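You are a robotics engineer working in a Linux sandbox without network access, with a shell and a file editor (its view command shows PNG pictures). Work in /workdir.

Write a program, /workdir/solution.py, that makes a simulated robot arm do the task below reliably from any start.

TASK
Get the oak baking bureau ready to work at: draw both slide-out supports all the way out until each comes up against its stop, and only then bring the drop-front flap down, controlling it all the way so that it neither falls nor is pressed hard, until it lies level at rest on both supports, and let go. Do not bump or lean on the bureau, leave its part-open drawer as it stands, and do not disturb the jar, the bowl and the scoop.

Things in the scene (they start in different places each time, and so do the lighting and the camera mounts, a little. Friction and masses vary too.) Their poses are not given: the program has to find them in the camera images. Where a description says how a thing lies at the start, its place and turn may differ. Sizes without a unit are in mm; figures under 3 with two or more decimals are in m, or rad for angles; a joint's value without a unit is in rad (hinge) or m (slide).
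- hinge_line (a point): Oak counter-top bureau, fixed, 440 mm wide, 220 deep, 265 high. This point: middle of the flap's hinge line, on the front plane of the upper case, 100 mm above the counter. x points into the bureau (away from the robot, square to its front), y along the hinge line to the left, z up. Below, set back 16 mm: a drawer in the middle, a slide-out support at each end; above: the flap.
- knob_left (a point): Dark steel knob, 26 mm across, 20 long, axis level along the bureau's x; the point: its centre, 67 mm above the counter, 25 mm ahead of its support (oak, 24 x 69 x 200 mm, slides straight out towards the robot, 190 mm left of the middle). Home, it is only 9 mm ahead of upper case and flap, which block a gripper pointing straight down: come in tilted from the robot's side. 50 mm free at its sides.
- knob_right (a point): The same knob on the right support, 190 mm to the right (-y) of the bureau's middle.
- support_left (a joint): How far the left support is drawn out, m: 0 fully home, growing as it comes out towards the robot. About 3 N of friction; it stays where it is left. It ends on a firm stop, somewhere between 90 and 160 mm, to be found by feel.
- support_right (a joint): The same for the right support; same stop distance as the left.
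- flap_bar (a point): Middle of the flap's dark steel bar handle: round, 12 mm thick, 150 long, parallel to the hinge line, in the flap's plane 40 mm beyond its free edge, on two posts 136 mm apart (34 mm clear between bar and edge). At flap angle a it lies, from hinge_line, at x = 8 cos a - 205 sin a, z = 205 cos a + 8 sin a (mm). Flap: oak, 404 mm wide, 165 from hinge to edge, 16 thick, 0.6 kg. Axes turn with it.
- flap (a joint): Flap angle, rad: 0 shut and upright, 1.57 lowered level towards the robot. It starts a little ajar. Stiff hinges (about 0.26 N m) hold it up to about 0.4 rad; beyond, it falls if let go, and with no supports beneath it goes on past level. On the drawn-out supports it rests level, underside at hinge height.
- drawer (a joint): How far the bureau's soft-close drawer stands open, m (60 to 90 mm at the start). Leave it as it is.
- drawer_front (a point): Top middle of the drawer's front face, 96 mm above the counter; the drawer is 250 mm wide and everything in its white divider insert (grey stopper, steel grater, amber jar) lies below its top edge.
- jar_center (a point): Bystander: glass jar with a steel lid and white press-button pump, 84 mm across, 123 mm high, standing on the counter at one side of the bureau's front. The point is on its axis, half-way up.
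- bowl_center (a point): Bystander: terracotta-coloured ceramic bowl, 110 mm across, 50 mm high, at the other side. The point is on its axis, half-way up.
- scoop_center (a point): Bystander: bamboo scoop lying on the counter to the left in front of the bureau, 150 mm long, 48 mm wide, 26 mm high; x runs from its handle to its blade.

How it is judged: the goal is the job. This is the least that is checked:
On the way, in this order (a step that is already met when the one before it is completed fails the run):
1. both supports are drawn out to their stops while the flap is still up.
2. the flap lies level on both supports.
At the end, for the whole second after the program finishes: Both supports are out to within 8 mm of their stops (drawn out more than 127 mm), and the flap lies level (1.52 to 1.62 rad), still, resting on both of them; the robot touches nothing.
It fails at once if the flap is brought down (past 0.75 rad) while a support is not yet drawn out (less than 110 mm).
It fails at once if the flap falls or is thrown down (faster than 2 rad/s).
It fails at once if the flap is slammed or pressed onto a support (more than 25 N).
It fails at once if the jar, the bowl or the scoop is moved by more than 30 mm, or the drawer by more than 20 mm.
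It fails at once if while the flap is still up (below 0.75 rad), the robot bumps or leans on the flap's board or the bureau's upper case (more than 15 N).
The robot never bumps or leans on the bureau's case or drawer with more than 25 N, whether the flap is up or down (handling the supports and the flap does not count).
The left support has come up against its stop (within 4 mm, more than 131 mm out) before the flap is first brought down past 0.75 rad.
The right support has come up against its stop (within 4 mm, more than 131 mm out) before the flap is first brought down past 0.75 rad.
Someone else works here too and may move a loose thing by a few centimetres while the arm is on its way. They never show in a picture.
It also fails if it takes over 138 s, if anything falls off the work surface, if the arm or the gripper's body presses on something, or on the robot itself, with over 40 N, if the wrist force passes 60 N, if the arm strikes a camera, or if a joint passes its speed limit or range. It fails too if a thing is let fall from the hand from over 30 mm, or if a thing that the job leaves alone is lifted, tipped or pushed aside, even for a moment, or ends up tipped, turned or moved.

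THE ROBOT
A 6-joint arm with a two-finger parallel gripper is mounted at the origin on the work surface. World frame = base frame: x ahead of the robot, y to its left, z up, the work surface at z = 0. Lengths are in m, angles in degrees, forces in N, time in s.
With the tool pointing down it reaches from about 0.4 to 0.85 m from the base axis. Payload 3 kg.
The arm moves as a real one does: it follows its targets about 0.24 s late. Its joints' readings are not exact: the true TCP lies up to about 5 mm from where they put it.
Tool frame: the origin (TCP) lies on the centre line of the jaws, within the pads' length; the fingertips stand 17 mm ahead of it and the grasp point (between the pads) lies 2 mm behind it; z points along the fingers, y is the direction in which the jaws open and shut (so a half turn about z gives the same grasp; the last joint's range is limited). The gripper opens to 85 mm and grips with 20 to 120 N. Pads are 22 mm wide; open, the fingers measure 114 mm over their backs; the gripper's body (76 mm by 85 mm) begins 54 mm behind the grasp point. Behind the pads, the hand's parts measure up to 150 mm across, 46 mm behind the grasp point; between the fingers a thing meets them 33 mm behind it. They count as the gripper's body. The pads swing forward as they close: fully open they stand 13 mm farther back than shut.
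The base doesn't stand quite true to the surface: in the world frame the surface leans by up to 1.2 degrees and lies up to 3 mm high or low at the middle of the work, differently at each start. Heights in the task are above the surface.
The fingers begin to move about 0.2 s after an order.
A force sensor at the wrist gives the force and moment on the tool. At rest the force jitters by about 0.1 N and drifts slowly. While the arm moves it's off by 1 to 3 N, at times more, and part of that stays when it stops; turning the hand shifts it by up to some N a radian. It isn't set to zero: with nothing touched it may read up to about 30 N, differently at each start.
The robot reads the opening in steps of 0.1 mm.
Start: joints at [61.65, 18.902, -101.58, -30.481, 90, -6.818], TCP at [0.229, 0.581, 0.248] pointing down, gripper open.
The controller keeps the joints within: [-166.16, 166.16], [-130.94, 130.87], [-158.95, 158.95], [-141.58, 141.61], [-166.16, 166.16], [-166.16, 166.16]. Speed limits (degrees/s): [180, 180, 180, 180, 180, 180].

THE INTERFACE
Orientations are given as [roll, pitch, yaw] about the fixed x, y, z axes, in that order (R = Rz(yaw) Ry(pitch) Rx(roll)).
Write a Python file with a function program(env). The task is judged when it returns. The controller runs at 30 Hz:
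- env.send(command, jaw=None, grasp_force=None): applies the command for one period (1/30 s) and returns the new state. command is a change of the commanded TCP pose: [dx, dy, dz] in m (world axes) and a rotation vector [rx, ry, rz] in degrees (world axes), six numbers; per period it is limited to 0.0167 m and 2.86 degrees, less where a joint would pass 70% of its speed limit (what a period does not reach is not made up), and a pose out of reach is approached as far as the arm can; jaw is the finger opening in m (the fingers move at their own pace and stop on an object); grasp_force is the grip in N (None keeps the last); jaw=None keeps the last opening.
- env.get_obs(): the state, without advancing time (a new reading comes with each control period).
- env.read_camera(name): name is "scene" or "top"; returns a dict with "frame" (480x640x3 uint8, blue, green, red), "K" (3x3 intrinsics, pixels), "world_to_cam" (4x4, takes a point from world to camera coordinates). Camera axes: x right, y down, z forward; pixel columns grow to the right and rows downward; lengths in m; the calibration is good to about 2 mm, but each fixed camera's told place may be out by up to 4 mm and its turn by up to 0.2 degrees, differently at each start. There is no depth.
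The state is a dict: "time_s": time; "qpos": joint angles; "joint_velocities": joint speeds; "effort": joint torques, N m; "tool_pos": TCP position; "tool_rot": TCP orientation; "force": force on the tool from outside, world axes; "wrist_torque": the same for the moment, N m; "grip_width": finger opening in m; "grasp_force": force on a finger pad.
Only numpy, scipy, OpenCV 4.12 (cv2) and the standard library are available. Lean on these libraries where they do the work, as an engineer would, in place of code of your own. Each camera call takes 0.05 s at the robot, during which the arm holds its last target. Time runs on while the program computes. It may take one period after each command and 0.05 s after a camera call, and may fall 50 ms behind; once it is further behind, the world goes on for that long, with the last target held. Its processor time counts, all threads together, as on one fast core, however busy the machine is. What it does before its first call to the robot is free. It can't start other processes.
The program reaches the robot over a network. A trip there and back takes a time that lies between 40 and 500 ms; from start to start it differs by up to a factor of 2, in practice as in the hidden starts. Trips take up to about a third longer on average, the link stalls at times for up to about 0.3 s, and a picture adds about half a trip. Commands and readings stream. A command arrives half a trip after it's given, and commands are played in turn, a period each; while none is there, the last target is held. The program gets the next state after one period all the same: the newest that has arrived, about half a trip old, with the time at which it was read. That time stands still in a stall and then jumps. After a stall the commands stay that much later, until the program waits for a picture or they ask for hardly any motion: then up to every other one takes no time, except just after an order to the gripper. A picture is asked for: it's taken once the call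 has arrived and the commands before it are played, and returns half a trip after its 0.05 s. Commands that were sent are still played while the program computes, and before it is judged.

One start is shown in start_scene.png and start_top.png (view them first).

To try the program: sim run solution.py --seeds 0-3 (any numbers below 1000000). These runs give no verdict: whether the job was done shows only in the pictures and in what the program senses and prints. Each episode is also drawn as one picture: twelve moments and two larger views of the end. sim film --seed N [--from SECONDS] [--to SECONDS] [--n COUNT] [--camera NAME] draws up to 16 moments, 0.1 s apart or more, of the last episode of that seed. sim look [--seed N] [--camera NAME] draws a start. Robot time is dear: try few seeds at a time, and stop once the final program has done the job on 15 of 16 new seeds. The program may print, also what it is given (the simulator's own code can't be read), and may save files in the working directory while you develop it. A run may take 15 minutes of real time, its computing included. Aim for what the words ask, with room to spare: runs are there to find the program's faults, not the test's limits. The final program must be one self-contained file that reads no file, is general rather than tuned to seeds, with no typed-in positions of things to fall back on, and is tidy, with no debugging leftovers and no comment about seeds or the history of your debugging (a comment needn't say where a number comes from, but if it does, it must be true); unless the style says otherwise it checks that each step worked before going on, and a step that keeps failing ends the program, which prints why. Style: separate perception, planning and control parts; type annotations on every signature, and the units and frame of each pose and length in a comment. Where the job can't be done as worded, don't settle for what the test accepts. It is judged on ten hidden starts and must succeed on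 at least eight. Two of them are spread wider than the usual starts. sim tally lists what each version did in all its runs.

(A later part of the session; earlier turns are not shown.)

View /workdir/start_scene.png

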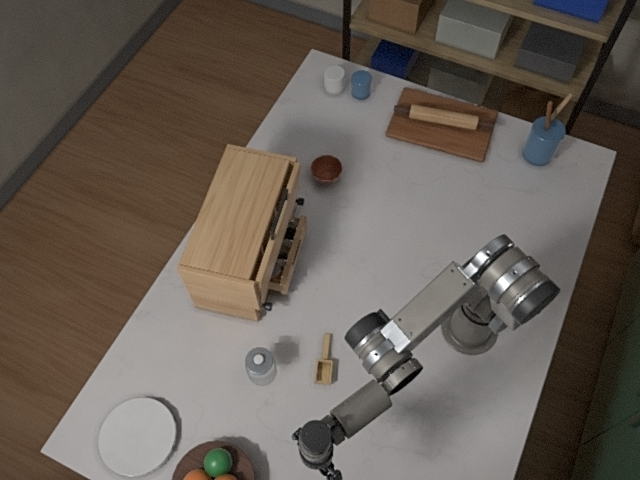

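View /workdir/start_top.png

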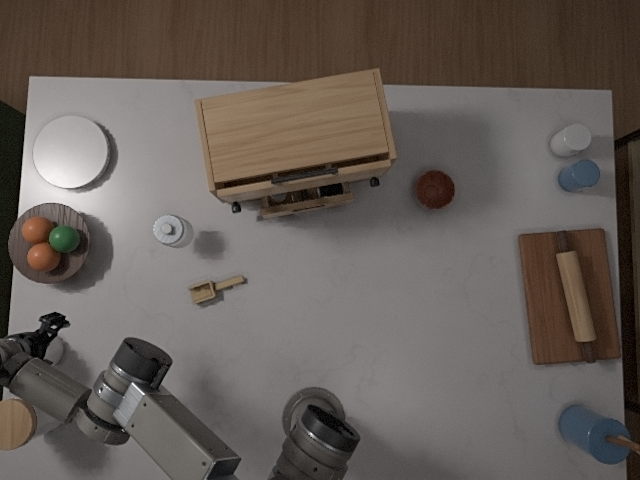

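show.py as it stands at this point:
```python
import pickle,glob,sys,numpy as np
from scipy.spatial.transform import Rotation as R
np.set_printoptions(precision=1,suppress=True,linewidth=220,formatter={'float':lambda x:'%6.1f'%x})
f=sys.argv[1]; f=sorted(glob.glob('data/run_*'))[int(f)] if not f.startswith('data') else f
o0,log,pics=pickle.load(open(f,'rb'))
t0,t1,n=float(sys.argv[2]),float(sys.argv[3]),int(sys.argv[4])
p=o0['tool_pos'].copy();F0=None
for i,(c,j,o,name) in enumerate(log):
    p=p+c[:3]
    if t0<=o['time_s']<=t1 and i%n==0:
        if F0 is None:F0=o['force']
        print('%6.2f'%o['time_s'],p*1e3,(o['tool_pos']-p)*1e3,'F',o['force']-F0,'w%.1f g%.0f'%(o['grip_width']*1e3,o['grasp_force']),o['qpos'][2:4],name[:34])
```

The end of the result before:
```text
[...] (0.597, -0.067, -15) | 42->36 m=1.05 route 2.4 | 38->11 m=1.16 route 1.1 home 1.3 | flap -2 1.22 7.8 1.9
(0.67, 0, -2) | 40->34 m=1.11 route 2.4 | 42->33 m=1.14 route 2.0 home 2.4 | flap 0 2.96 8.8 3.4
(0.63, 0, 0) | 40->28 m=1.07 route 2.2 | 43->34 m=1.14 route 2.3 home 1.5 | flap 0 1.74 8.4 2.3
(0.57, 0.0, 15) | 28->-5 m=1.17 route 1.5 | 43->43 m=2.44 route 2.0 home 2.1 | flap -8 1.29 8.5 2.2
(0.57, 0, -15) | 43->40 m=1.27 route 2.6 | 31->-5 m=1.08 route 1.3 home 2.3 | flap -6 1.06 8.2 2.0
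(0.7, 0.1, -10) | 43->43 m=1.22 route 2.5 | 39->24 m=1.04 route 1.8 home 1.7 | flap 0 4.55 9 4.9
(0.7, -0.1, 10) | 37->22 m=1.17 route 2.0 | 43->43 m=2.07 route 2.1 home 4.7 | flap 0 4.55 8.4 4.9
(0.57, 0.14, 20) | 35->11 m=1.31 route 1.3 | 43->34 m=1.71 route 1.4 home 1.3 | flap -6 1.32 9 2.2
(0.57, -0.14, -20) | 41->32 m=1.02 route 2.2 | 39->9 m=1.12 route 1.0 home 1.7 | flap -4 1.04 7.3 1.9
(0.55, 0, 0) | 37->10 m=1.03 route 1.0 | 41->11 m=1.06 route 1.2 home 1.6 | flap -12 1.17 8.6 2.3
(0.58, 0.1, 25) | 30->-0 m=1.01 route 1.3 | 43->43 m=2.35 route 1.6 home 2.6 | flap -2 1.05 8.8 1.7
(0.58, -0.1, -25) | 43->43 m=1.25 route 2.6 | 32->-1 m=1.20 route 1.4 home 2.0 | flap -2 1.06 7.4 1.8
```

```bash
cd /workdir; sim run dev.py --seeds 1
```

```text
seed 1: ran (49.59 s, 0.19 s of it while the program computed)
  peaks (forces smoothed over 0.04 s; joint_speed as a share of its limit): {'wrist_N': 27.75, 'joint_speed': 0.67}
  printed:
    hand [-2.57821685  8.28223011  0.60370821] [40. 25.]
    touch 0.0008304999999999996
    pinch 0.025333333333333333 0.025436999999999998 5.090585147918318 [-2.23526524 -3.15754459  7.76263941]
    pinch 0.02509088209565986 0.025297999999999998 9.616838137444574 [-2.63591841 -1.80890603  8.63808841]
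    pinch 0.025225618607113576 0.025297999999999998 9.611484002089128 [-2.59202196 -1.72218295  8.48348056]
    pinch 0.025359908940621005 0.025436999999999998 6.7706614251073916 [-1.38733726 -1.58039794  7.78845733]
    felt 0.1365006951490181 3.5010030338926597 11.737873687388003 5.270525542800897 [ 5.15143325e-05 -2.16600983e-04  4.63862091e-05]
    The left support met its stop 137 mm out.
    The right support was not drawn out: the arm does not come to rest at its target.
    Stopped: the arm does not come to rest at its target.
    data/run_1799216804490.pkl
seed 1 drawn, picture: /workdir/pics/film_15_1.png
1 run
```

```bash
cd /workdir; python3 show.py -1 0 8 8; python3 show.py -1 8 32 8; python3 show.py -1 32 50 8
```

View /workdir/pics/film_15_1.png

```text
  0.95 [ 229.2  581.2  247.7] [   0.0   -0.0    0.0] F [   0.0    0.0    0.0] w85.3 g0 [-101.6  -30.5] draw_support<draw_supports
  1.22 [ 242.6  560.4  245.8] [ -13.5   20.8    1.9] F [  -0.1    0.0    0.0] w85.3 g0 [-101.6  -30.5] move<follow<draw_support<draw_supp
  1.48 [ 279.4  503.5  240.7] [ -49.2   76.2    8.1] F [   0.1    1.2    1.2] w70.9 g0 [-101.8  -30.5] move<follow<draw_support<draw_supp
  1.75 [ 329.6  425.8  233.6] [ -79.6  124.2   12.1] F [  -1.2    1.1   -0.8] w48.0 g0 [-105.9  -32.1] move<follow<draw_support<draw_supp
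  2.02 [ 379.9  348.1  226.5] [ -89.9  142.8   14.1] F [  -1.5    0.2   -0.8] w48.0 g0 [-112.8  -34.6] move<follow<draw_support<draw_supp
  2.28 [ 416.7  291.2  221.4] [ -76.4  123.5   12.4] F [   0.6    0.4    1.9] w48.0 g0 [-119.5  -37.1] move<follow<draw_support<draw_supp
  2.55 [ 430.1  270.3  219.5] [ -43.0   71.2    7.5] F [  -1.9    0.2   -1.3] w48.0 g0 [-123.6  -39.0] move<follow<draw_support<draw_supp
  2.82 [ 440.4  273.9  206.3] [ -21.9   17.0   16.1] F [  -2.9   -1.2    1.4] w48.0 g0 [-125.1  -40.1] move<follow<draw_support<draw_supp
  3.09 [ 466.6  282.8  172.8] [ -35.6   -7.7   48.8] F [  -3.0   -0.4   -0.4] w48.0 g0 [-126.1  -42.7] move<follow<draw_support<draw_supp
  3.36 [ 496.3  293.0  134.8] [ -45.4  -18.0   67.8] F [  -4.8   -0.6   -0.2] w48.0 g0 [-130.2  -59.1] move<follow<draw_support<draw_supp
  3.62 [ 515.7  299.6  110.0] [ -36.2  -15.7   61.1] F [  -2.7   -0.8   -1.9] w48.0 g0 [-133.0  -87.8] move<follow<draw_support<draw_supp
  3.89 [ 518.3  300.5  106.6] [ -13.7   -8.5   28.5] F [  -4.4   -0.5   -1.0] w48.0 g0 [-129.6 -116.0] settle<follow<draw_support<draw_su
  4.14 [ 518.3  300.5  106.6] [  -2.0   -5.0    9.6] F [  -3.2    0.2   -0.8] w48.0 g0 [-124.7 -128.4] settle<follow<draw_support<draw_su
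  4.42 [ 518.3  300.5  106.6] [  -0.4   -2.4    3.8] F [  -3.8   -0.4   -0.9] w48.0 g0 [-122.9 -131.2] settle<follow<draw_support<draw_su
  4.69 [ 518.3  300.5  106.6] [  -0.9   -0.5    2.4] F [  -3.8   -0.7   -1.2] w48.0 g0 [-122.6 -131.6] settle<follow<draw_support<draw_su
  5.81 [ 520.2  298.8  104.9] [  -2.7    1.5    3.8] F [  -3.9   -0.4   -0.8] w48.0 g0 [-122.5 -131.6] move<draw_support<draw_supports
  6.07 [ 527.5  292.2   98.4] [ -10.1    8.1   10.2] F [  -3.8   -0.4   -0.8] w48.0 g0 [-122.5 -131.6] move<approach<draw_support<draw_su
  6.33 [ 529.7  292.2   95.9] [  -9.2    6.4    8.9] F [  -4.3   -0.0   -1.6] w48.0 g0 [-121.8 -132.0] move<approach<draw_support<draw_su
  6.60 [ 534.8  292.2   90.1] [  -8.9    1.1   10.6] F [  -3.5   -0.0   -1.3] w48.0 g0 [-121.1 -132.2] move<approach<draw_support<draw_su
  6.87 [ 541.5  292.1   82.4] [ -11.7    0.0   14.9] F [  -3.3    0.3   -1.0] w48.0 g0 [-120.3 -132.2] move<approach<draw_support<draw_su
  7.13 [ 548.0  292.1   75.0] [ -12.7   -0.1   17.3] F [  -4.2    0.2   -0.3] w48.0 g0 [-118.9 -132.2] move<approach<draw_support<draw_su
  7.40 [ 552.5  292.0   69.9] [ -10.7   -0.1   14.0] F [  -3.9   -0.9   -0.8] w48.0 g0 [-117.2 -131.7] move<approach<draw_support<draw_su
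  7.66 [ 553.8  292.0   68.4] [  -6.2   -0.2    8.4] F [  -4.1   -0.9   -0.6] w48.0 g0 [-115.6 -131.3] settle<approach<draw_support<draw_
  7.94 [ 553.8  292.0   68.4] [  -2.1   -0.2    3.6] F [  -3.4   -0.6   -0.4] w48.0 g0 [-114.5 -131.1] settle<approach<draw_support<draw_
  8.21 [ 553.8  292.0   68.4] [  -1.0   -0.2    2.3] F [   0.0    0.0    0.0] w48.0 g0 [-114.2 -131.0] settle<approach<draw_support<draw_
  8.47 [ 553.8  292.0   68.4] [  -0.9   -0.2    2.1] F [   0.1   -0.2    0.2] w48.0 g0 [-114.2 -131.0] centre<draw_support<draw_supports
  8.74 [ 553.8  292.0   68.4] [  -0.9   -0.2    2.1] F [  -0.0   -0.2    0.3] w48.0 g0 [-114.2 -131.0] centre<draw_support<draw_supports
  9.01 [ 553.8  292.0   68.4] [  -0.9   -0.2    2.1] F [  -0.1   -0.2    0.3] w45.5 g0 [-114.2 -131.0] centre<draw_support<draw_supports
  9.26 [ 553.8  292.0   68.4] [  -0.9   -0.2    2.1] F [  -0.1   -0.1    0.3] w44.9 g0 [-114.2 -131.0] centre<draw_support<draw_supports
  9.53 [ 553.8  292.0   68.4] [  -0.9   -0.2    2.1] F [  -0.1   -0.2    0.2] w42.1 g0 [-114.2 -131.0] centre<draw_support<draw_supports
  9.81 [ 553.8  292.0   68.4] [  -0.9   -0.2    2.1] F [   0.0   -0.2    0.3] w41.3 g0 [-114.2 -131.0] centre<draw_support<draw_supports
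 10.07 [ 553.8  292.0   68.4] [  -0.9   -0.2    2.1] F [  -0.0   -0.1    0.2] w38.9 g0 [-114.2 -131.0] centre<draw_support<draw_supports
 10.33 [ 553.8  292.0   68.4] [  -0.9   -0.2    2.1] F [  -0.0   -0.1    0.2] w37.9 g0 [-114.2 -131.0] centre<draw_support<draw_supports
 10.60 [ 553.8  292.0   68.4] [  -0.9   -0.2    2.1] F [   0.0   -0.2    0.3] w35.7 g0 [-114.2 -131.0] centre<draw_support<draw_supports
 10.88 [ 553.8  292.0   68.4] [  -0.9   -0.2    2.1] F [  -0.0   -0.1    0.2] w34.5 g0 [-114.2 -131.0] centre<draw_support<draw_supports
 11.14 [ 553.8  292.0   68.4] [  -0.9   -0.2    2.1] F [   0.1   -0.1    0.3] w32.7 g0 [-114.2 -131.0] centre<draw_support<draw_supports
 11.41 [ 553.8  292.0   68.4] [  -0.9   -0.2    2.1] F [   0.1   -0.2    0.1] w31.0 g0 [-114.2 -131.0] centre<draw_support<draw_supports
 11.67 [ 553.8  292.0   68.4] [  -0.9   -0.2    2.1] F [   0.0   -0.3    0.1] w29.6 g0 [-114.2 -131.0] centre<draw_support<draw_supports
 11.94 [ 553.8  292.0   68.4] [  -0.8   -0.2    2.1] F [  -0.3   -2.5    1.3] w27.8 g1 [-114.2 -131.0] centre<draw_support<draw_supports
 12.20 [ 554.0  291.2   68.5] [  -0.8    0.0    2.0] F [  -1.2   -4.1    4.3] w26.5 g2 [-114.2 -131.0] settle<follow<centre<draw_support<
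 12.47 [ 554.0  291.2   68.5] [  -0.7   -0.1    1.9] F [  -0.1   -0.4    0.9] w28.5 g0 [-114.2 -131.0] pinch<draw_support<draw_supports
 12.74 [ 554.0  291.2   68.5] [  -0.7    0.1    1.8] F [  -0.2   -0.2    0.6] w28.6 g0 [-114.2 -131.0] pinch<draw_support<draw_supports
 13.00 [ 554.1  291.1   68.6] [  -0.5   -0.3    1.9] F [  -1.9   -4.3    7.9] w25.4 g5 [-114.2 -131.0] pinch<draw_support<draw_supports
 13.27 [ 554.1  291.0   68.6] [  -0.5   -0.2    1.9] F [  -2.0   -3.7    7.8] w25.4 g5 [-114.2 -131.0] pinch<draw_support<draw_supports
 13.54 [ 554.1  290.9   68.6] [  -0.5   -0.1    1.9] F [  -2.2   -3.0    7.9] w25.4 g5 [-114.2 -131.0] pinch<draw_support<draw_supports
 13.80 [ 554.1  290.9   68.6] [  -0.5   -0.1    1.9] F [  -2.4   -2.2    8.0] w25.4 g5 [-114.2 -131.0] pinch<draw_support<draw_supports
 14.07 [ 554.1  290.8   68.6] [  -0.5   -0.0    1.9] F [  -2.5   -1.9    8.9] w25.3 g10 [-114.2 -131.0] pinch<draw_support<draw_supports
 14.33 [ 554.1  290.8   68.6] [  -0.5   -0.0    1.8] F [  -2.4   -2.0    8.8] w25.3 g10 [-114.2 -131.0] pinch<draw_support<draw_supports
 14.60 [ 554.1  290.8   68.6] [  -0.5    0.0    1.8] F [  -2.5   -1.8    8.8] w25.3 g10 [-114.2 -131.0] pinch<draw_support<draw_supports
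 14.88 [ 554.1  290.7   68.6] [  -0.5    0.1    1.8] F [  -2.4   -1.8    8.7] w25.3 g10 [-114.2 -131.0] pinch<draw_support<draw_supports
 15.14 [ 554.2  290.7   68.6] [  -0.5    0.1    1.8] F [  -2.4   -1.8    8.8] w25.3 g10 [-114.2 -131.0] pinch<draw_support<draw_supports
 15.41 [ 554.2  290.7   68.6] [  -0.6    0.1    1.8] F [  -2.4   -1.9    8.7] w25.3 g10 [-114.2 -131.0] pinch<draw_support<draw_supports
 15.66 [ 554.2  290.6   68.7] [  -0.6    0.2    1.8] F [  -2.5   -1.7    8.7] w25.3 g10 [-114.2 -131.0] pinch<draw_support<draw_supports
 15.93 [ 554.2  290.6   68.7] [  -0.6    0.2    1.8] F [  -2.6   -1.8    8.7] w25.3 g10 [-114.2 -131.0] pinch<draw_support<draw_supports
 16.19 [ 554.2  290.6   68.7] [  -0.6    0.2    1.8] F [  -1.2   -1.6    8.0] w25.4 g7 [-114.2 -131.0] pinch<draw_support<draw_supports
 16.48 [ 554.2  290.5   68.7] [  -0.6    0.2    1.8] F [  -1.4   -1.6    7.9] w25.4 g7 [-114.2 -131.0] pinch<draw_support<draw_supports
 16.73 [ 554.2  290.5   68.7] [  -0.6    0.3    1.8] F [  -1.3   -1.6    8.0] w25.4 g7 [-114.2 -131.0] pinch<draw_support<draw_supports
 17.00 [ 553.4  290.3   68.7] [   0.2    0.5    1.8] F [  -1.3   -1.5    8.1] w25.4 g7 [-114.2 -131.0] glide<draw_support<draw_supports
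 17.27 [ 550.8  289.6   68.7] [   2.8    1.2    1.7] F [  -1.3   -1.6    7.9] w25.4 g7 [-114.2 -131.0] glide<draw_support<draw_supports
 17.53 [ 546.3  288.5   68.8] [   7.3    2.2    1.7] F [  -0.9   -1.4    8.1] w25.4 g7 [-114.2 -131.0] glide<draw_support<draw_supports
 17.80 [ 540.2  287.1   68.9] [  10.4    2.8    0.8] F [   2.1    5.5   12.6] w25.4 g7 [-114.9 -130.9] glide<draw_support<draw_supports
 18.07 [ 532.8  285.5   68.9] [  13.5    3.2    0.8] F [   0.8   13.3   13.1] w25.4 g8 [-116.2 -130.3] glide<draw_support<draw_supports
 18.34 [ 524.5  283.8   69.0] [  16.0    3.3    0.8] F [  -1.5   23.1   13.3] w25.4 g10 [-117.8 -129.5] glide<draw_support<draw_supports
 18.59 [ 515.6  282.2   69.0] [  18.1    3.3    0.8] F [  -1.8   22.5   12.6] w25.4 g10 [-119.6 -128.6] glide<draw_support<draw_supports
 18.87 [ 506.7  280.5   69.0] [  18.6    3.0    0.9] F [  -0.9   19.1   13.9] w25.4 g9 [-121.7 -127.3] glide<draw_support<draw_supports
 19.13 [ 498.2  278.9   69.0] [  18.5    2.7    0.9] F [  -0.5   15.9   12.6] w25.4 g8 [-123.7 -125.9] glide<draw_support<draw_supports
 19.40 [ 490.5  277.4   69.0] [  17.6    2.2    0.9] F [   0.8   14.7   12.3] w25.4 g8 [-125.6 -124.3] glide<draw_support<draw_supports
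 19.68 [ 484.1  276.1   69.0] [  15.7    1.5    1.0] F [  -1.0   15.1   12.7] w25.4 g8 [-127.4 -122.8] glide<draw_support<draw_supports
 19.93 [ 479.1  275.2   69.0] [  13.6    0.7    1.0] F [   0.2   13.7   12.0] w25.4 g7 [-128.9 -121.3] glide<draw_support<draw_supports
 20.20 [ 475.9  274.7   69.0] [  10.7   -0.2    1.1] F [   0.6   13.2   12.9] w25.4 g7 [-130.1 -120.0] glide<draw_support<draw_supports
 20.47 [ 474.6  274.6   69.0] [   7.5   -1.1    1.2] F [   1.4   11.0   12.0] w25.4 g7 [-131.0 -119.0] glide<draw_support<draw_supports
 20.73 [ 473.2  274.4   69.0] [   6.1   -1.6    1.3] F [   1.2    9.6   13.5] w25.4 g7 [-131.5 -118.4] feel<draw_support<draw_supports
 21.01 [ 471.6  274.2   69.0] [   6.3   -1.6    1.3] F [   1.7    8.4   14.8] w25.4 g7 [-131.7 -118.2] feel<draw_support<draw_supports
 21.27 [ 470.1  273.9   68.9] [   6.2   -1.8    0.3] F [   2.8    5.2   13.2] w25.4 g7 [-132.0 -118.2] feel<draw_support<draw_supports
 21.54 [ 468.5  273.5   69.0] [   5.9   -2.1   -0.8] F [   3.1    2.3   14.7] w25.4 g7 [-132.2 -118.2] feel<draw_support<draw_supports
 21.80 [ 466.9  273.1   69.0] [   5.8   -2.2   -1.3] F [   3.6    1.2   11.7] w25.4 g7 [-132.5 -118.3] feel<draw_support<draw_supports
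 22.07 [ 465.4  272.7   69.0] [   5.7   -2.2   -1.2] F [   4.0    0.4    9.1] w25.4 g7 [-132.8 -118.6] feel<draw_support<draw_supports
 22.33 [ 463.8  272.3   69.0] [   5.7   -2.2   -1.2] F [   3.6   -0.1    6.9] w25.4 g7 [-133.1 -118.8] feel<draw_support<draw_supports
 22.61 [ 462.3  272.0   69.0] [   4.4   -2.3   -1.1] F [   4.7   -5.4    2.0] w25.4 g7 [-133.5 -119.2] feel<draw_support<draw_supports
 22.87 [ 460.8  271.4   69.0] [   4.0   -2.2   -1.1] F [   5.6   -7.8   -0.1] w25.4 g7 [-133.9 -119.5] feel<draw_support<draw_supports
 23.14 [ 459.2  270.9   69.1] [   3.9   -2.1   -1.0] F [   5.2   -7.4   -3.5] w25.4 g6 [-134.1 -119.7] feel<draw_support<draw_supports
 23.41 [ 457.7  270.4   69.1] [   3.8   -2.0   -1.0] F [   4.9   -6.6   -6.8] w25.4 g6 [-134.4 -120.0] feel<draw_support<draw_supports
 23.67 [ 456.2  269.9   69.1] [   3.7   -1.8   -0.8] F [   4.6   -5.6   -9.3] w25.4 g6 [-134.7 -120.3] feel<draw_support<draw_supports
 23.93 [ 454.6  269.5   69.2] [   3.8   -1.7   -0.4] F [   4.8   -4.9   -9.7] w25.4 g5 [-135.0 -120.6] feel<draw_support<draw_supports
 24.20 [ 453.1  269.1   69.2] [   3.9   -1.5   -0.0] F [   4.4   -4.4   -9.0] w25.4 g5 [-135.2 -120.9] feel<draw_support<draw_supports
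 24.47 [ 451.6  268.7   69.2] [   4.1   -1.4    0.4] F [   4.1   -4.2   -9.1] w25.4 g5 [-135.5 -121.2] feel<draw_support<draw_supports
 24.73 [ 450.0  268.3   69.2] [   4.2   -1.2    0.8] F [   4.7   -3.6   -9.2] w25.4 g5 [-135.8 -121.5] feel<draw_support<draw_supports
 25.00 [ 448.5  267.9   69.2] [   4.3   -1.1    1.3] F [   4.7   -4.2   -9.1] w25.4 g5 [-136.0 -121.8] feel<draw_support<draw_supports
 25.27 [ 446.9  267.5   69.2] [   4.5   -0.9    1.7] F [   4.6   -4.0   -8.6] w25.4 g5 [-136.3 -122.1] feel<draw_support<draw_supports
 25.52 [ 445.4  267.0   69.3] [   4.6   -0.7    2.1] F [   4.6   -4.0   -7.9] w25.4 g5 [-136.5 -122.4] feel<draw_support<draw_supports
 25.80 [ 443.8  266.6   69.3] [   4.6   -0.7    2.1] F [   4.4   -3.3   -5.2] w25.4 g5 [-136.8 -122.7] feel<draw_support<draw_supports
 26.07 [ 442.3  266.2   69.3] [   4.6   -0.6    2.1] F [   4.9   -3.6   -4.8] w25.4 g5 [-137.1 -123.0] feel<draw_support<draw_supports
 26.33 [ 440.7  265.8   69.3] [   4.6   -0.6    2.1] F [   4.6   -3.1   -4.8] w25.4 g5 [-137.3 -123.3] feel<draw_support<draw_supports
 26.60 [ 439.2  265.4   69.3] [   4.6   -0.6    2.2] F [   4.2   -3.0   -4.9] w25.4 g5 [-137.6 -123.6] feel<draw_support<draw_supports
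 26.88 [ 437.6  265.0   69.3] [   4.5   -0.5    2.2] F [   3.9   -3.2   -4.1] w25.4 g5 [-137.9 -124.0] feel<draw_support<draw_supports
 27.13 [ 436.1  264.6   69.3] [   4.5   -0.5    2.2] F [   4.3   -3.4   -4.1] w25.4 g5 [-138.1 -124.3] feel<draw_support<draw_supports
 27.41 [ 434.5  264.2   69.4] [   4.4   -0.5    2.2] F [   4.1   -3.0   -4.0] w25.4 g6 [-138.4 -124.6] feel<draw_support<draw_supports
 27.67 [ 433.0  263.8   69.4] [   4.4   -0.4    2.2] F [   4.2   -3.4   -3.6] w25.4 g6 [-138.6 -124.9] feel<draw_support<draw_supports
 27.93 [ 431.4  263.4   69.4] [   4.4   -0.4    2.2] F [   4.2   -2.9   -3.7] w25.4 g6 [-138.9 -125.2] feel<draw_support<draw_supports
 28.20 [ 429.9  262.9   69.4] [   4.3   -0.4    2.2] F [   4.4   -2.8   -3.4] w25.4 g6 [-139.2 -125.6] feel<draw_support<draw_supports
 28.47 [ 428.3  262.5   69.4] [   4.3   -0.3    2.2] F [   4.7   -3.4   -2.9] w25.4 g6 [-139.4 -125.9] feel<draw_support<draw_supports
 28.73 [ 426.8  262.1   69.4] [   4.2   -0.3    2.3] F [   4.1   -3.2   -3.0] w25.4 g6 [-139.7 -126.2] feel<draw_support<draw_supports
 29.00 [ 425.2  261.7   69.5] [   4.1   -0.3    2.3] F [   4.6   -2.9   -2.6] w25.4 g6 [-139.9 -126.6] feel<draw_support<draw_supports
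 29.27 [ 423.7  261.3   69.5] [   4.0   -0.2    2.3] F [   4.2   -2.8   -2.5] w25.4 g6 [-140.2 -126.9] feel<draw_support<draw_supports
 29.54 [ 422.2  260.9   69.5] [   3.9   -0.2    2.3] F [   4.4   -3.1   -2.1] w25.4 g6 [-140.5 -127.3] feel<draw_support<draw_supports
 29.80 [ 420.6  260.5   69.5] [   4.0   -0.1    2.3] F [   4.1   -3.2   -2.1] w25.4 g6 [-140.7 -127.6] feel<draw_support<draw_supports
 30.07 [ 419.1  260.0   69.5] [   3.9   -0.1    2.3] F [   4.2   -3.2   -1.4] w25.4 g6 [-141.0 -127.9] feel<draw_support<draw_supports
 30.33 [ 418.1  259.8   69.5] [   3.6   -0.1    2.6] F [  10.9   -0.4   -3.1] w25.4 g5 [-141.2 -128.3] feel<draw_support<draw_supports
 30.60 [ 418.1  259.8   69.5] [   2.3   -0.3    2.9] F [  12.2    0.2   -1.1] w25.4 g5 [-141.4 -128.6] feel<draw_support<draw_supports
 30.87 [ 418.1  259.8   69.5] [   1.7   -0.5    3.0] F [  11.5    1.1   -0.9] w25.4 g5 [-141.5 -128.8] let_go<draw_support<draw_supports
 31.14 [ 418.1  259.8   69.5] [   1.2   -0.6    2.7] F [   0.2    0.2    0.3] w31.3 g0 [-141.6 -128.8] let_go<draw_support<draw_supports
 31.40 [ 413.6  260.6   78.4] [   4.0   -0.8   -6.6] F [   0.1   -0.0    0.8] w48.0 g0 [-141.7 -128.9] move<let_go<draw_support<draw_supp
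 31.67 [ 398.5  263.4  108.2] [  18.2   -3.9  -36.8] F [   0.6   -0.1    0.2] w48.0 g0 [-141.9 -128.9] move<let_go<draw_support<draw_supp
 31.94 [ 396.7  264.1  117.4] [  11.8   -3.0  -29.6] F [  -0.2    0.9   -0.1] w48.0 g0 [-144.1 -127.3] move<follow<draw_support<draw_supp
 32.20 [ 408.7  266.4  154.1] [ -10.6   -3.0  -44.8] F [   0.0    0.0    0.0] w48.0 g0 [-146.7 -124.0] move<follow<draw_support<draw_supp
 32.47 [ 424.3  269.3  201.7] [ -28.0   -3.6  -77.4] F [  -0.4   -0.1   -0.6] w48.0 g0 [-147.1 -113.5] move<follow<draw_support<draw_supp
 32.73 [ 430.2  269.9  219.5] [ -22.6   -0.6  -66.4] F [   0.8   -0.3    0.5] w48.0 g0 [-142.6  -85.2] move<follow<draw_support<draw_supp
 33.00 [ 437.8  237.9  219.4] [ -18.3   33.8  -30.7] F [  -0.1    1.4    2.1] w48.0 g0 [-133.4  -57.1] move<follow<draw_support<draw_supp
 33.27 [ 455.5  163.3  219.0] [ -32.3  101.6  -14.4] F [   2.5    0.8    1.1] w48.0 g0 [-129.8  -47.3] move<follow<draw_support<draw_supp
 33.53 [ 478.3   66.9  218.6] [ -38.4  157.8   -5.2] F [  -1.2    1.7    0.4] w48.0 g0 [-130.3  -46.2] move<follow<draw_support<draw_supp
 33.80 [ 499.9  -24.2  218.3] [ -41.2  171.9   -5.9] F [   1.5    0.7   -0.6] w48.0 g0 [-132.3  -46.2] move<follow<draw_support<draw_supp
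 34.08 [ 514.2  -84.8  218.0] [ -35.7  136.5   -7.2] F [   1.7   -0.3   -0.6] w48.0 g0 [-132.4  -46.2] move<follow<draw_support<draw_supp
 34.34 [ 518.3  -99.3  217.2] [ -19.9   67.7   -5.5] F [   1.0   -1.4   -0.5] w48.0 g0 [-129.5  -46.2] move<follow<draw_support<draw_supp
 34.60 [ 531.5  -97.4  200.3] [ -21.3   15.2   12.1] F [   1.5   -0.6    0.2] w48.0 g0 [-126.7  -46.0] move<follow<draw_support<draw_supp
 34.87 [ 557.3  -93.6  167.5] [ -38.5   -4.0   41.1] F [   1.8   -0.9    0.3] w48.0 g0 [-126.2  -48.5] move<follow<draw_support<draw_supp
 35.13 [ 585.2  -89.4  131.9] [ -48.0   -8.6   56.3] F [   1.3   -1.1    1.1] w48.0 g0 [-129.6  -63.8] move<follow<draw_support<draw_supp
 35.40 [ 604.1  -86.6  107.8] [ -38.4   -9.1   47.0] F [   1.9    1.4   -0.2] w48.0 g0 [-131.9  -89.6] move<follow<draw_support<draw_supp
 35.67 [ 607.7  -86.1  103.2] [ -18.8   -5.0   17.1] F [   1.6    0.0   -1.0] w48.0 g0 [-129.1 -113.6] settle<follow<draw_support<draw_su
 35.93 [ 607.7  -86.1  103.2] [  -5.9   -1.8   -3.0] F [   0.4   -0.1   -1.1] w48.0 g0 [-123.8 -126.1] settle<follow<draw_support<draw_su
 36.20 [ 607.7  -86.1  103.2] [  -3.7   -0.6   -7.2] F [  -0.3   -0.1   -2.0] w48.0 g0 [-122.2 -129.2] settle<follow<draw_support<draw_su
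 36.47 [ 607.7  -86.1  103.2] [  -3.4   -0.5   -7.6] F [  -0.1   -0.2   -1.6] w48.0 g0 [-122.0 -129.6] settle<follow<draw_support<draw_su
 36.74 [ 607.7  -86.1  103.2] [  -3.4   -0.5   -7.6] F [   0.2   -0.2   -1.7] w48.0 g0 [-122.0 -129.7] settle<follow<draw_support<draw_su
 37.00 [ 607.7  -86.1  103.2] [  -3.4   -0.5   -7.6] F [   0.0   -0.2   -1.8] w48.0 g0 [-122.0 -129.7] settle<follow<draw_support<draw_su
 37.27 [ 607.7  -86.1  103.2] [  -3.4   -0.5   -7.6] F [  -0.1   -0.0   -1.7] w48.0 g0 [-122.0 -129.7] settle<follow<draw_support<draw_su
 37.54 [ 607.7  -86.1  103.2] [  -3.4   -0.5   -7.6] F [   0.1   -0.2   -1.8] w48.0 g0 [-122.0 -129.7] settle<follow<draw_support<draw_su
 37.80 [ 607.7  -86.1  103.2] [  -3.4   -0.5   -7.6] F [   0.2   -0.0   -1.7] w48.0 g0 [-122.0 -129.7] settle<follow<draw_support<draw_su
 38.06 [ 607.7  -86.1  103.2] [  -3.4   -0.5   -7.6] F [   0.2   -0.1   -1.8] w48.0 g0 [-122.0 -129.7] settle<follow<draw_support<draw_su
 38.33 [ 607.7  -86.1  103.2] [  -3.4   -0.5   -7.6] F [   0.1   -0.1   -1.7] w48.0 g0 [-122.0 -129.7] settle<follow<draw_support<draw_su
 38.60 [ 607.7  -86.1  103.2] [  -3.4   -0.5   -7.6] F [   0.1   -0.0   -1.7] w48.0 g0 [-122.0 -129.7] settle<follow<draw_support<draw_su
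 38.87 [ 607.7  -86.1  103.2] [  -3.4   -0.5   -7.6] F [   0.1   -0.1   -1.9] w48.0 g0 [-121.9 -129.7] settle<follow<draw_support<draw_su
 39.13 [ 607.7  -86.1  103.2] [  -3.4   -0.5   -7.6] F [   0.1   -0.2   -1.8] w48.0 g0 [-121.9 -129.7] settle<follow<draw_support<draw_su
 39.40 [ 607.7  -86.1  103.2] [  -3.4   -0.5   -7.6] F [   0.2   -0.1   -1.6] w48.0 g0 [-122.0 -129.7] settle<follow<draw_support<draw_su
 39.67 [ 606.4  -86.3  104.8] [  -2.1   -0.3   -9.3] F [   0.1   -0.1   -1.6] w48.0 g0 [-122.0 -129.7] move<follow<survey<draw_supports
 39.93 [ 591.2  -88.5  124.3] [  13.1    1.9  -28.7] F [   0.1   -0.2   -1.7] w48.0 g0 [-122.0 -129.7] move<follow<survey<draw_supports
 40.20 [ 564.5  -92.5  158.3] [  36.6    3.3  -57.1] F [   0.1    1.4   -2.6] w48.0 g0 [-123.8 -127.0] move<follow<survey<draw_supports
 40.48 [ 537.1  -96.5  193.2] [  49.4    0.3  -68.3] F [   0.6   -0.5   -2.0] w48.0 g0 [-129.6 -112.6] move<follow<survey<draw_supports
 40.73 [ 520.0  -99.1  215.0] [  43.5   -1.3  -58.5] F [   1.4   -0.8   -2.0] w48.0 g0 [-131.9  -88.2] move<follow<survey<draw_supports
 41.01 [ 516.1  -92.9  218.0] [  17.0   -8.9  -33.3] F [   1.9    1.8    0.8] w48.0 g0 [-129.5  -62.5] move<follow<survey<draw_supports
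 41.27 [ 504.4  -43.1  218.2] [  13.2  -59.7  -15.8] F [   1.6    0.3    0.8] w48.0 g0 [-126.5  -49.5] move<follow<survey<draw_supports
 41.53 [ 484.1   42.6  218.5] [  29.5 -128.3   -6.6] F [   1.6   -1.3    3.0] w48.0 g0 [-126.4  -46.6] move<follow<survey<draw_supports
 41.79 [ 460.9  140.2  218.9] [  39.7 -170.4   -6.7] F [   0.4   -0.1    1.4] w48.0 g0 [-129.3  -46.4] move<follow<survey<draw_supports
 42.07 [ 441.4  222.6  219.3] [  39.2 -163.8   -7.0] F [   0.2   -1.5    0.7] w48.0 g0 [-132.1  -46.4] move<follow<survey<draw_supports
 42.33 [ 431.0  266.6  219.5] [  26.3 -114.8   -6.6] F [   3.9    0.5    1.4] w48.0 g0 [-132.4  -46.4] move<follow<survey<draw_supports
 42.59 [ 424.8  278.6  220.2] [  13.2  -54.5   -6.5] F [   1.3    1.8    1.2] w48.0 g0 [-130.6  -45.9] move<follow<survey<draw_supports
 42.87 [ 395.9  323.3  224.3] [  32.0  -61.0  -10.9] F [   1.3   -0.5   -0.7] w48.0 g0 [-128.8  -45.5] move<follow<survey<draw_supports
 43.13 [ 349.2  395.5  230.9] [  66.5 -109.0  -17.1] F [   0.7   -0.1    0.2] w48.0 g0 [-128.1  -45.1] move<follow<survey<draw_supports
 43.41 [ 297.3  475.8  238.1] [  86.2 -137.3  -19.9] F [   1.0   -1.3    1.4] w48.0 g0 [-126.6  -44.0] move<follow<survey<draw_supports
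 43.67 [ 254.1  542.7  244.2] [  83.7 -131.5  -19.2] F [   2.3   -1.7    1.8] w48.0 g0 [-122.6  -42.2] move<follow<survey<draw_supports
 43.94 [ 231.1  578.3  247.5] [  57.6  -90.8  -15.3] F [   3.1    0.6    2.1] w48.0 g0 [-115.9  -39.7] move<follow<survey<draw_supports
 44.21 [ 229.2  581.2  247.7] [  20.0  -34.3  -10.1] F [   2.9    0.2    0.7] w48.0 g0 [-109.0  -37.1] settle<follow<survey<draw_supports
 44.48 [ 229.2  581.2  247.7] [   1.0   -6.6   -7.9] F [   3.9    0.8    0.4] w48.0 g0 [-105.3  -35.7] settle<follow<survey<draw_supports
 44.73 [ 229.2  581.2  247.7] [  -2.6   -1.4   -7.6] F [   4.3    0.5    0.1] w48.0 g0 [-104.6  -35.4] settle<follow<survey<draw_supports
 45.01 [ 229.2  581.2  247.7] [  -3.2   -0.7   -7.6] F [   4.3    0.3    0.1] w48.0 g0 [-104.5  -35.4] settle<follow<survey<draw_supports
 45.27 [ 229.2  581.2  247.7] [  -3.4   -0.5   -7.6] F [   4.1    0.3    0.4] w48.0 g0 [-104.5  -35.4] settle<follow<survey<draw_supports
 45.54 [ 229.2  581.2  247.7] [  -3.4   -0.5   -7.6] F [   4.3    0.3    0.3] w48.0 g0 [-104.5  -35.4] settle<follow<survey<draw_supports
 45.80 [ 229.2  581.2  247.7] [  -3.4   -0.5   -7.6] F [   4.2    0.2    0.2] w48.0 g0 [-104.5  -35.4] settle<follow<survey<draw_supports
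 46.08 [ 229.2  581.2  247.7] [  -3.4   -0.5   -7.6] F [   4.2    0.2    0.2] w48.0 g0 [-104.5  -35.4] settle<follow<survey<draw_supports
 46.34 [ 229.2  581.2  247.7] [  -3.4   -0.5   -7.6] F [   4.2    0.3    0.2] w48.0 g0 [-104.5  -35.4] settle<follow<survey<draw_supports
 46.61 [ 229.2  581.2  247.7] [  -3.4   -0.5   -7.6] F [   4.2    0.2    0.4] w48.0 g0 [-104.5  -35.4] settle<follow<survey<draw_supports
 46.87 [ 229.2  581.2  247.7] [  -3.4   -0.5   -7.6] F [   4.3    0.2    0.3] w48.0 g0 [-104.5  -35.4] settle<follow<survey<draw_supports
 47.13 [ 229.2  581.2  247.7] [  -3.4   -0.5   -7.6] F [   4.0    0.2    0.3] w48.0 g0 [-104.5  -35.4] settle<follow<survey<draw_supports
 47.41 [ 229.2  581.2  247.7] [  -3.4   -0.5   -7.6] F [   4.2    0.1    0.4] w48.0 g0 [-104.5  -35.4] settle<follow<survey<draw_supports
 47.67 [ 229.2  581.2  247.7] [  -3.4   -0.5   -7.6] F [   4.3    0.2    0.4] w48.0 g0 [-104.5  -35.4] settle<follow<survey<draw_supports
 47.93 [ 229.2  581.2  247.7] [  -3.4   -0.5   -7.6] F [   4.2    0.1    0.3] w48.0 g0 [-104.5  -35.4] settle<follow<survey<draw_supports
```

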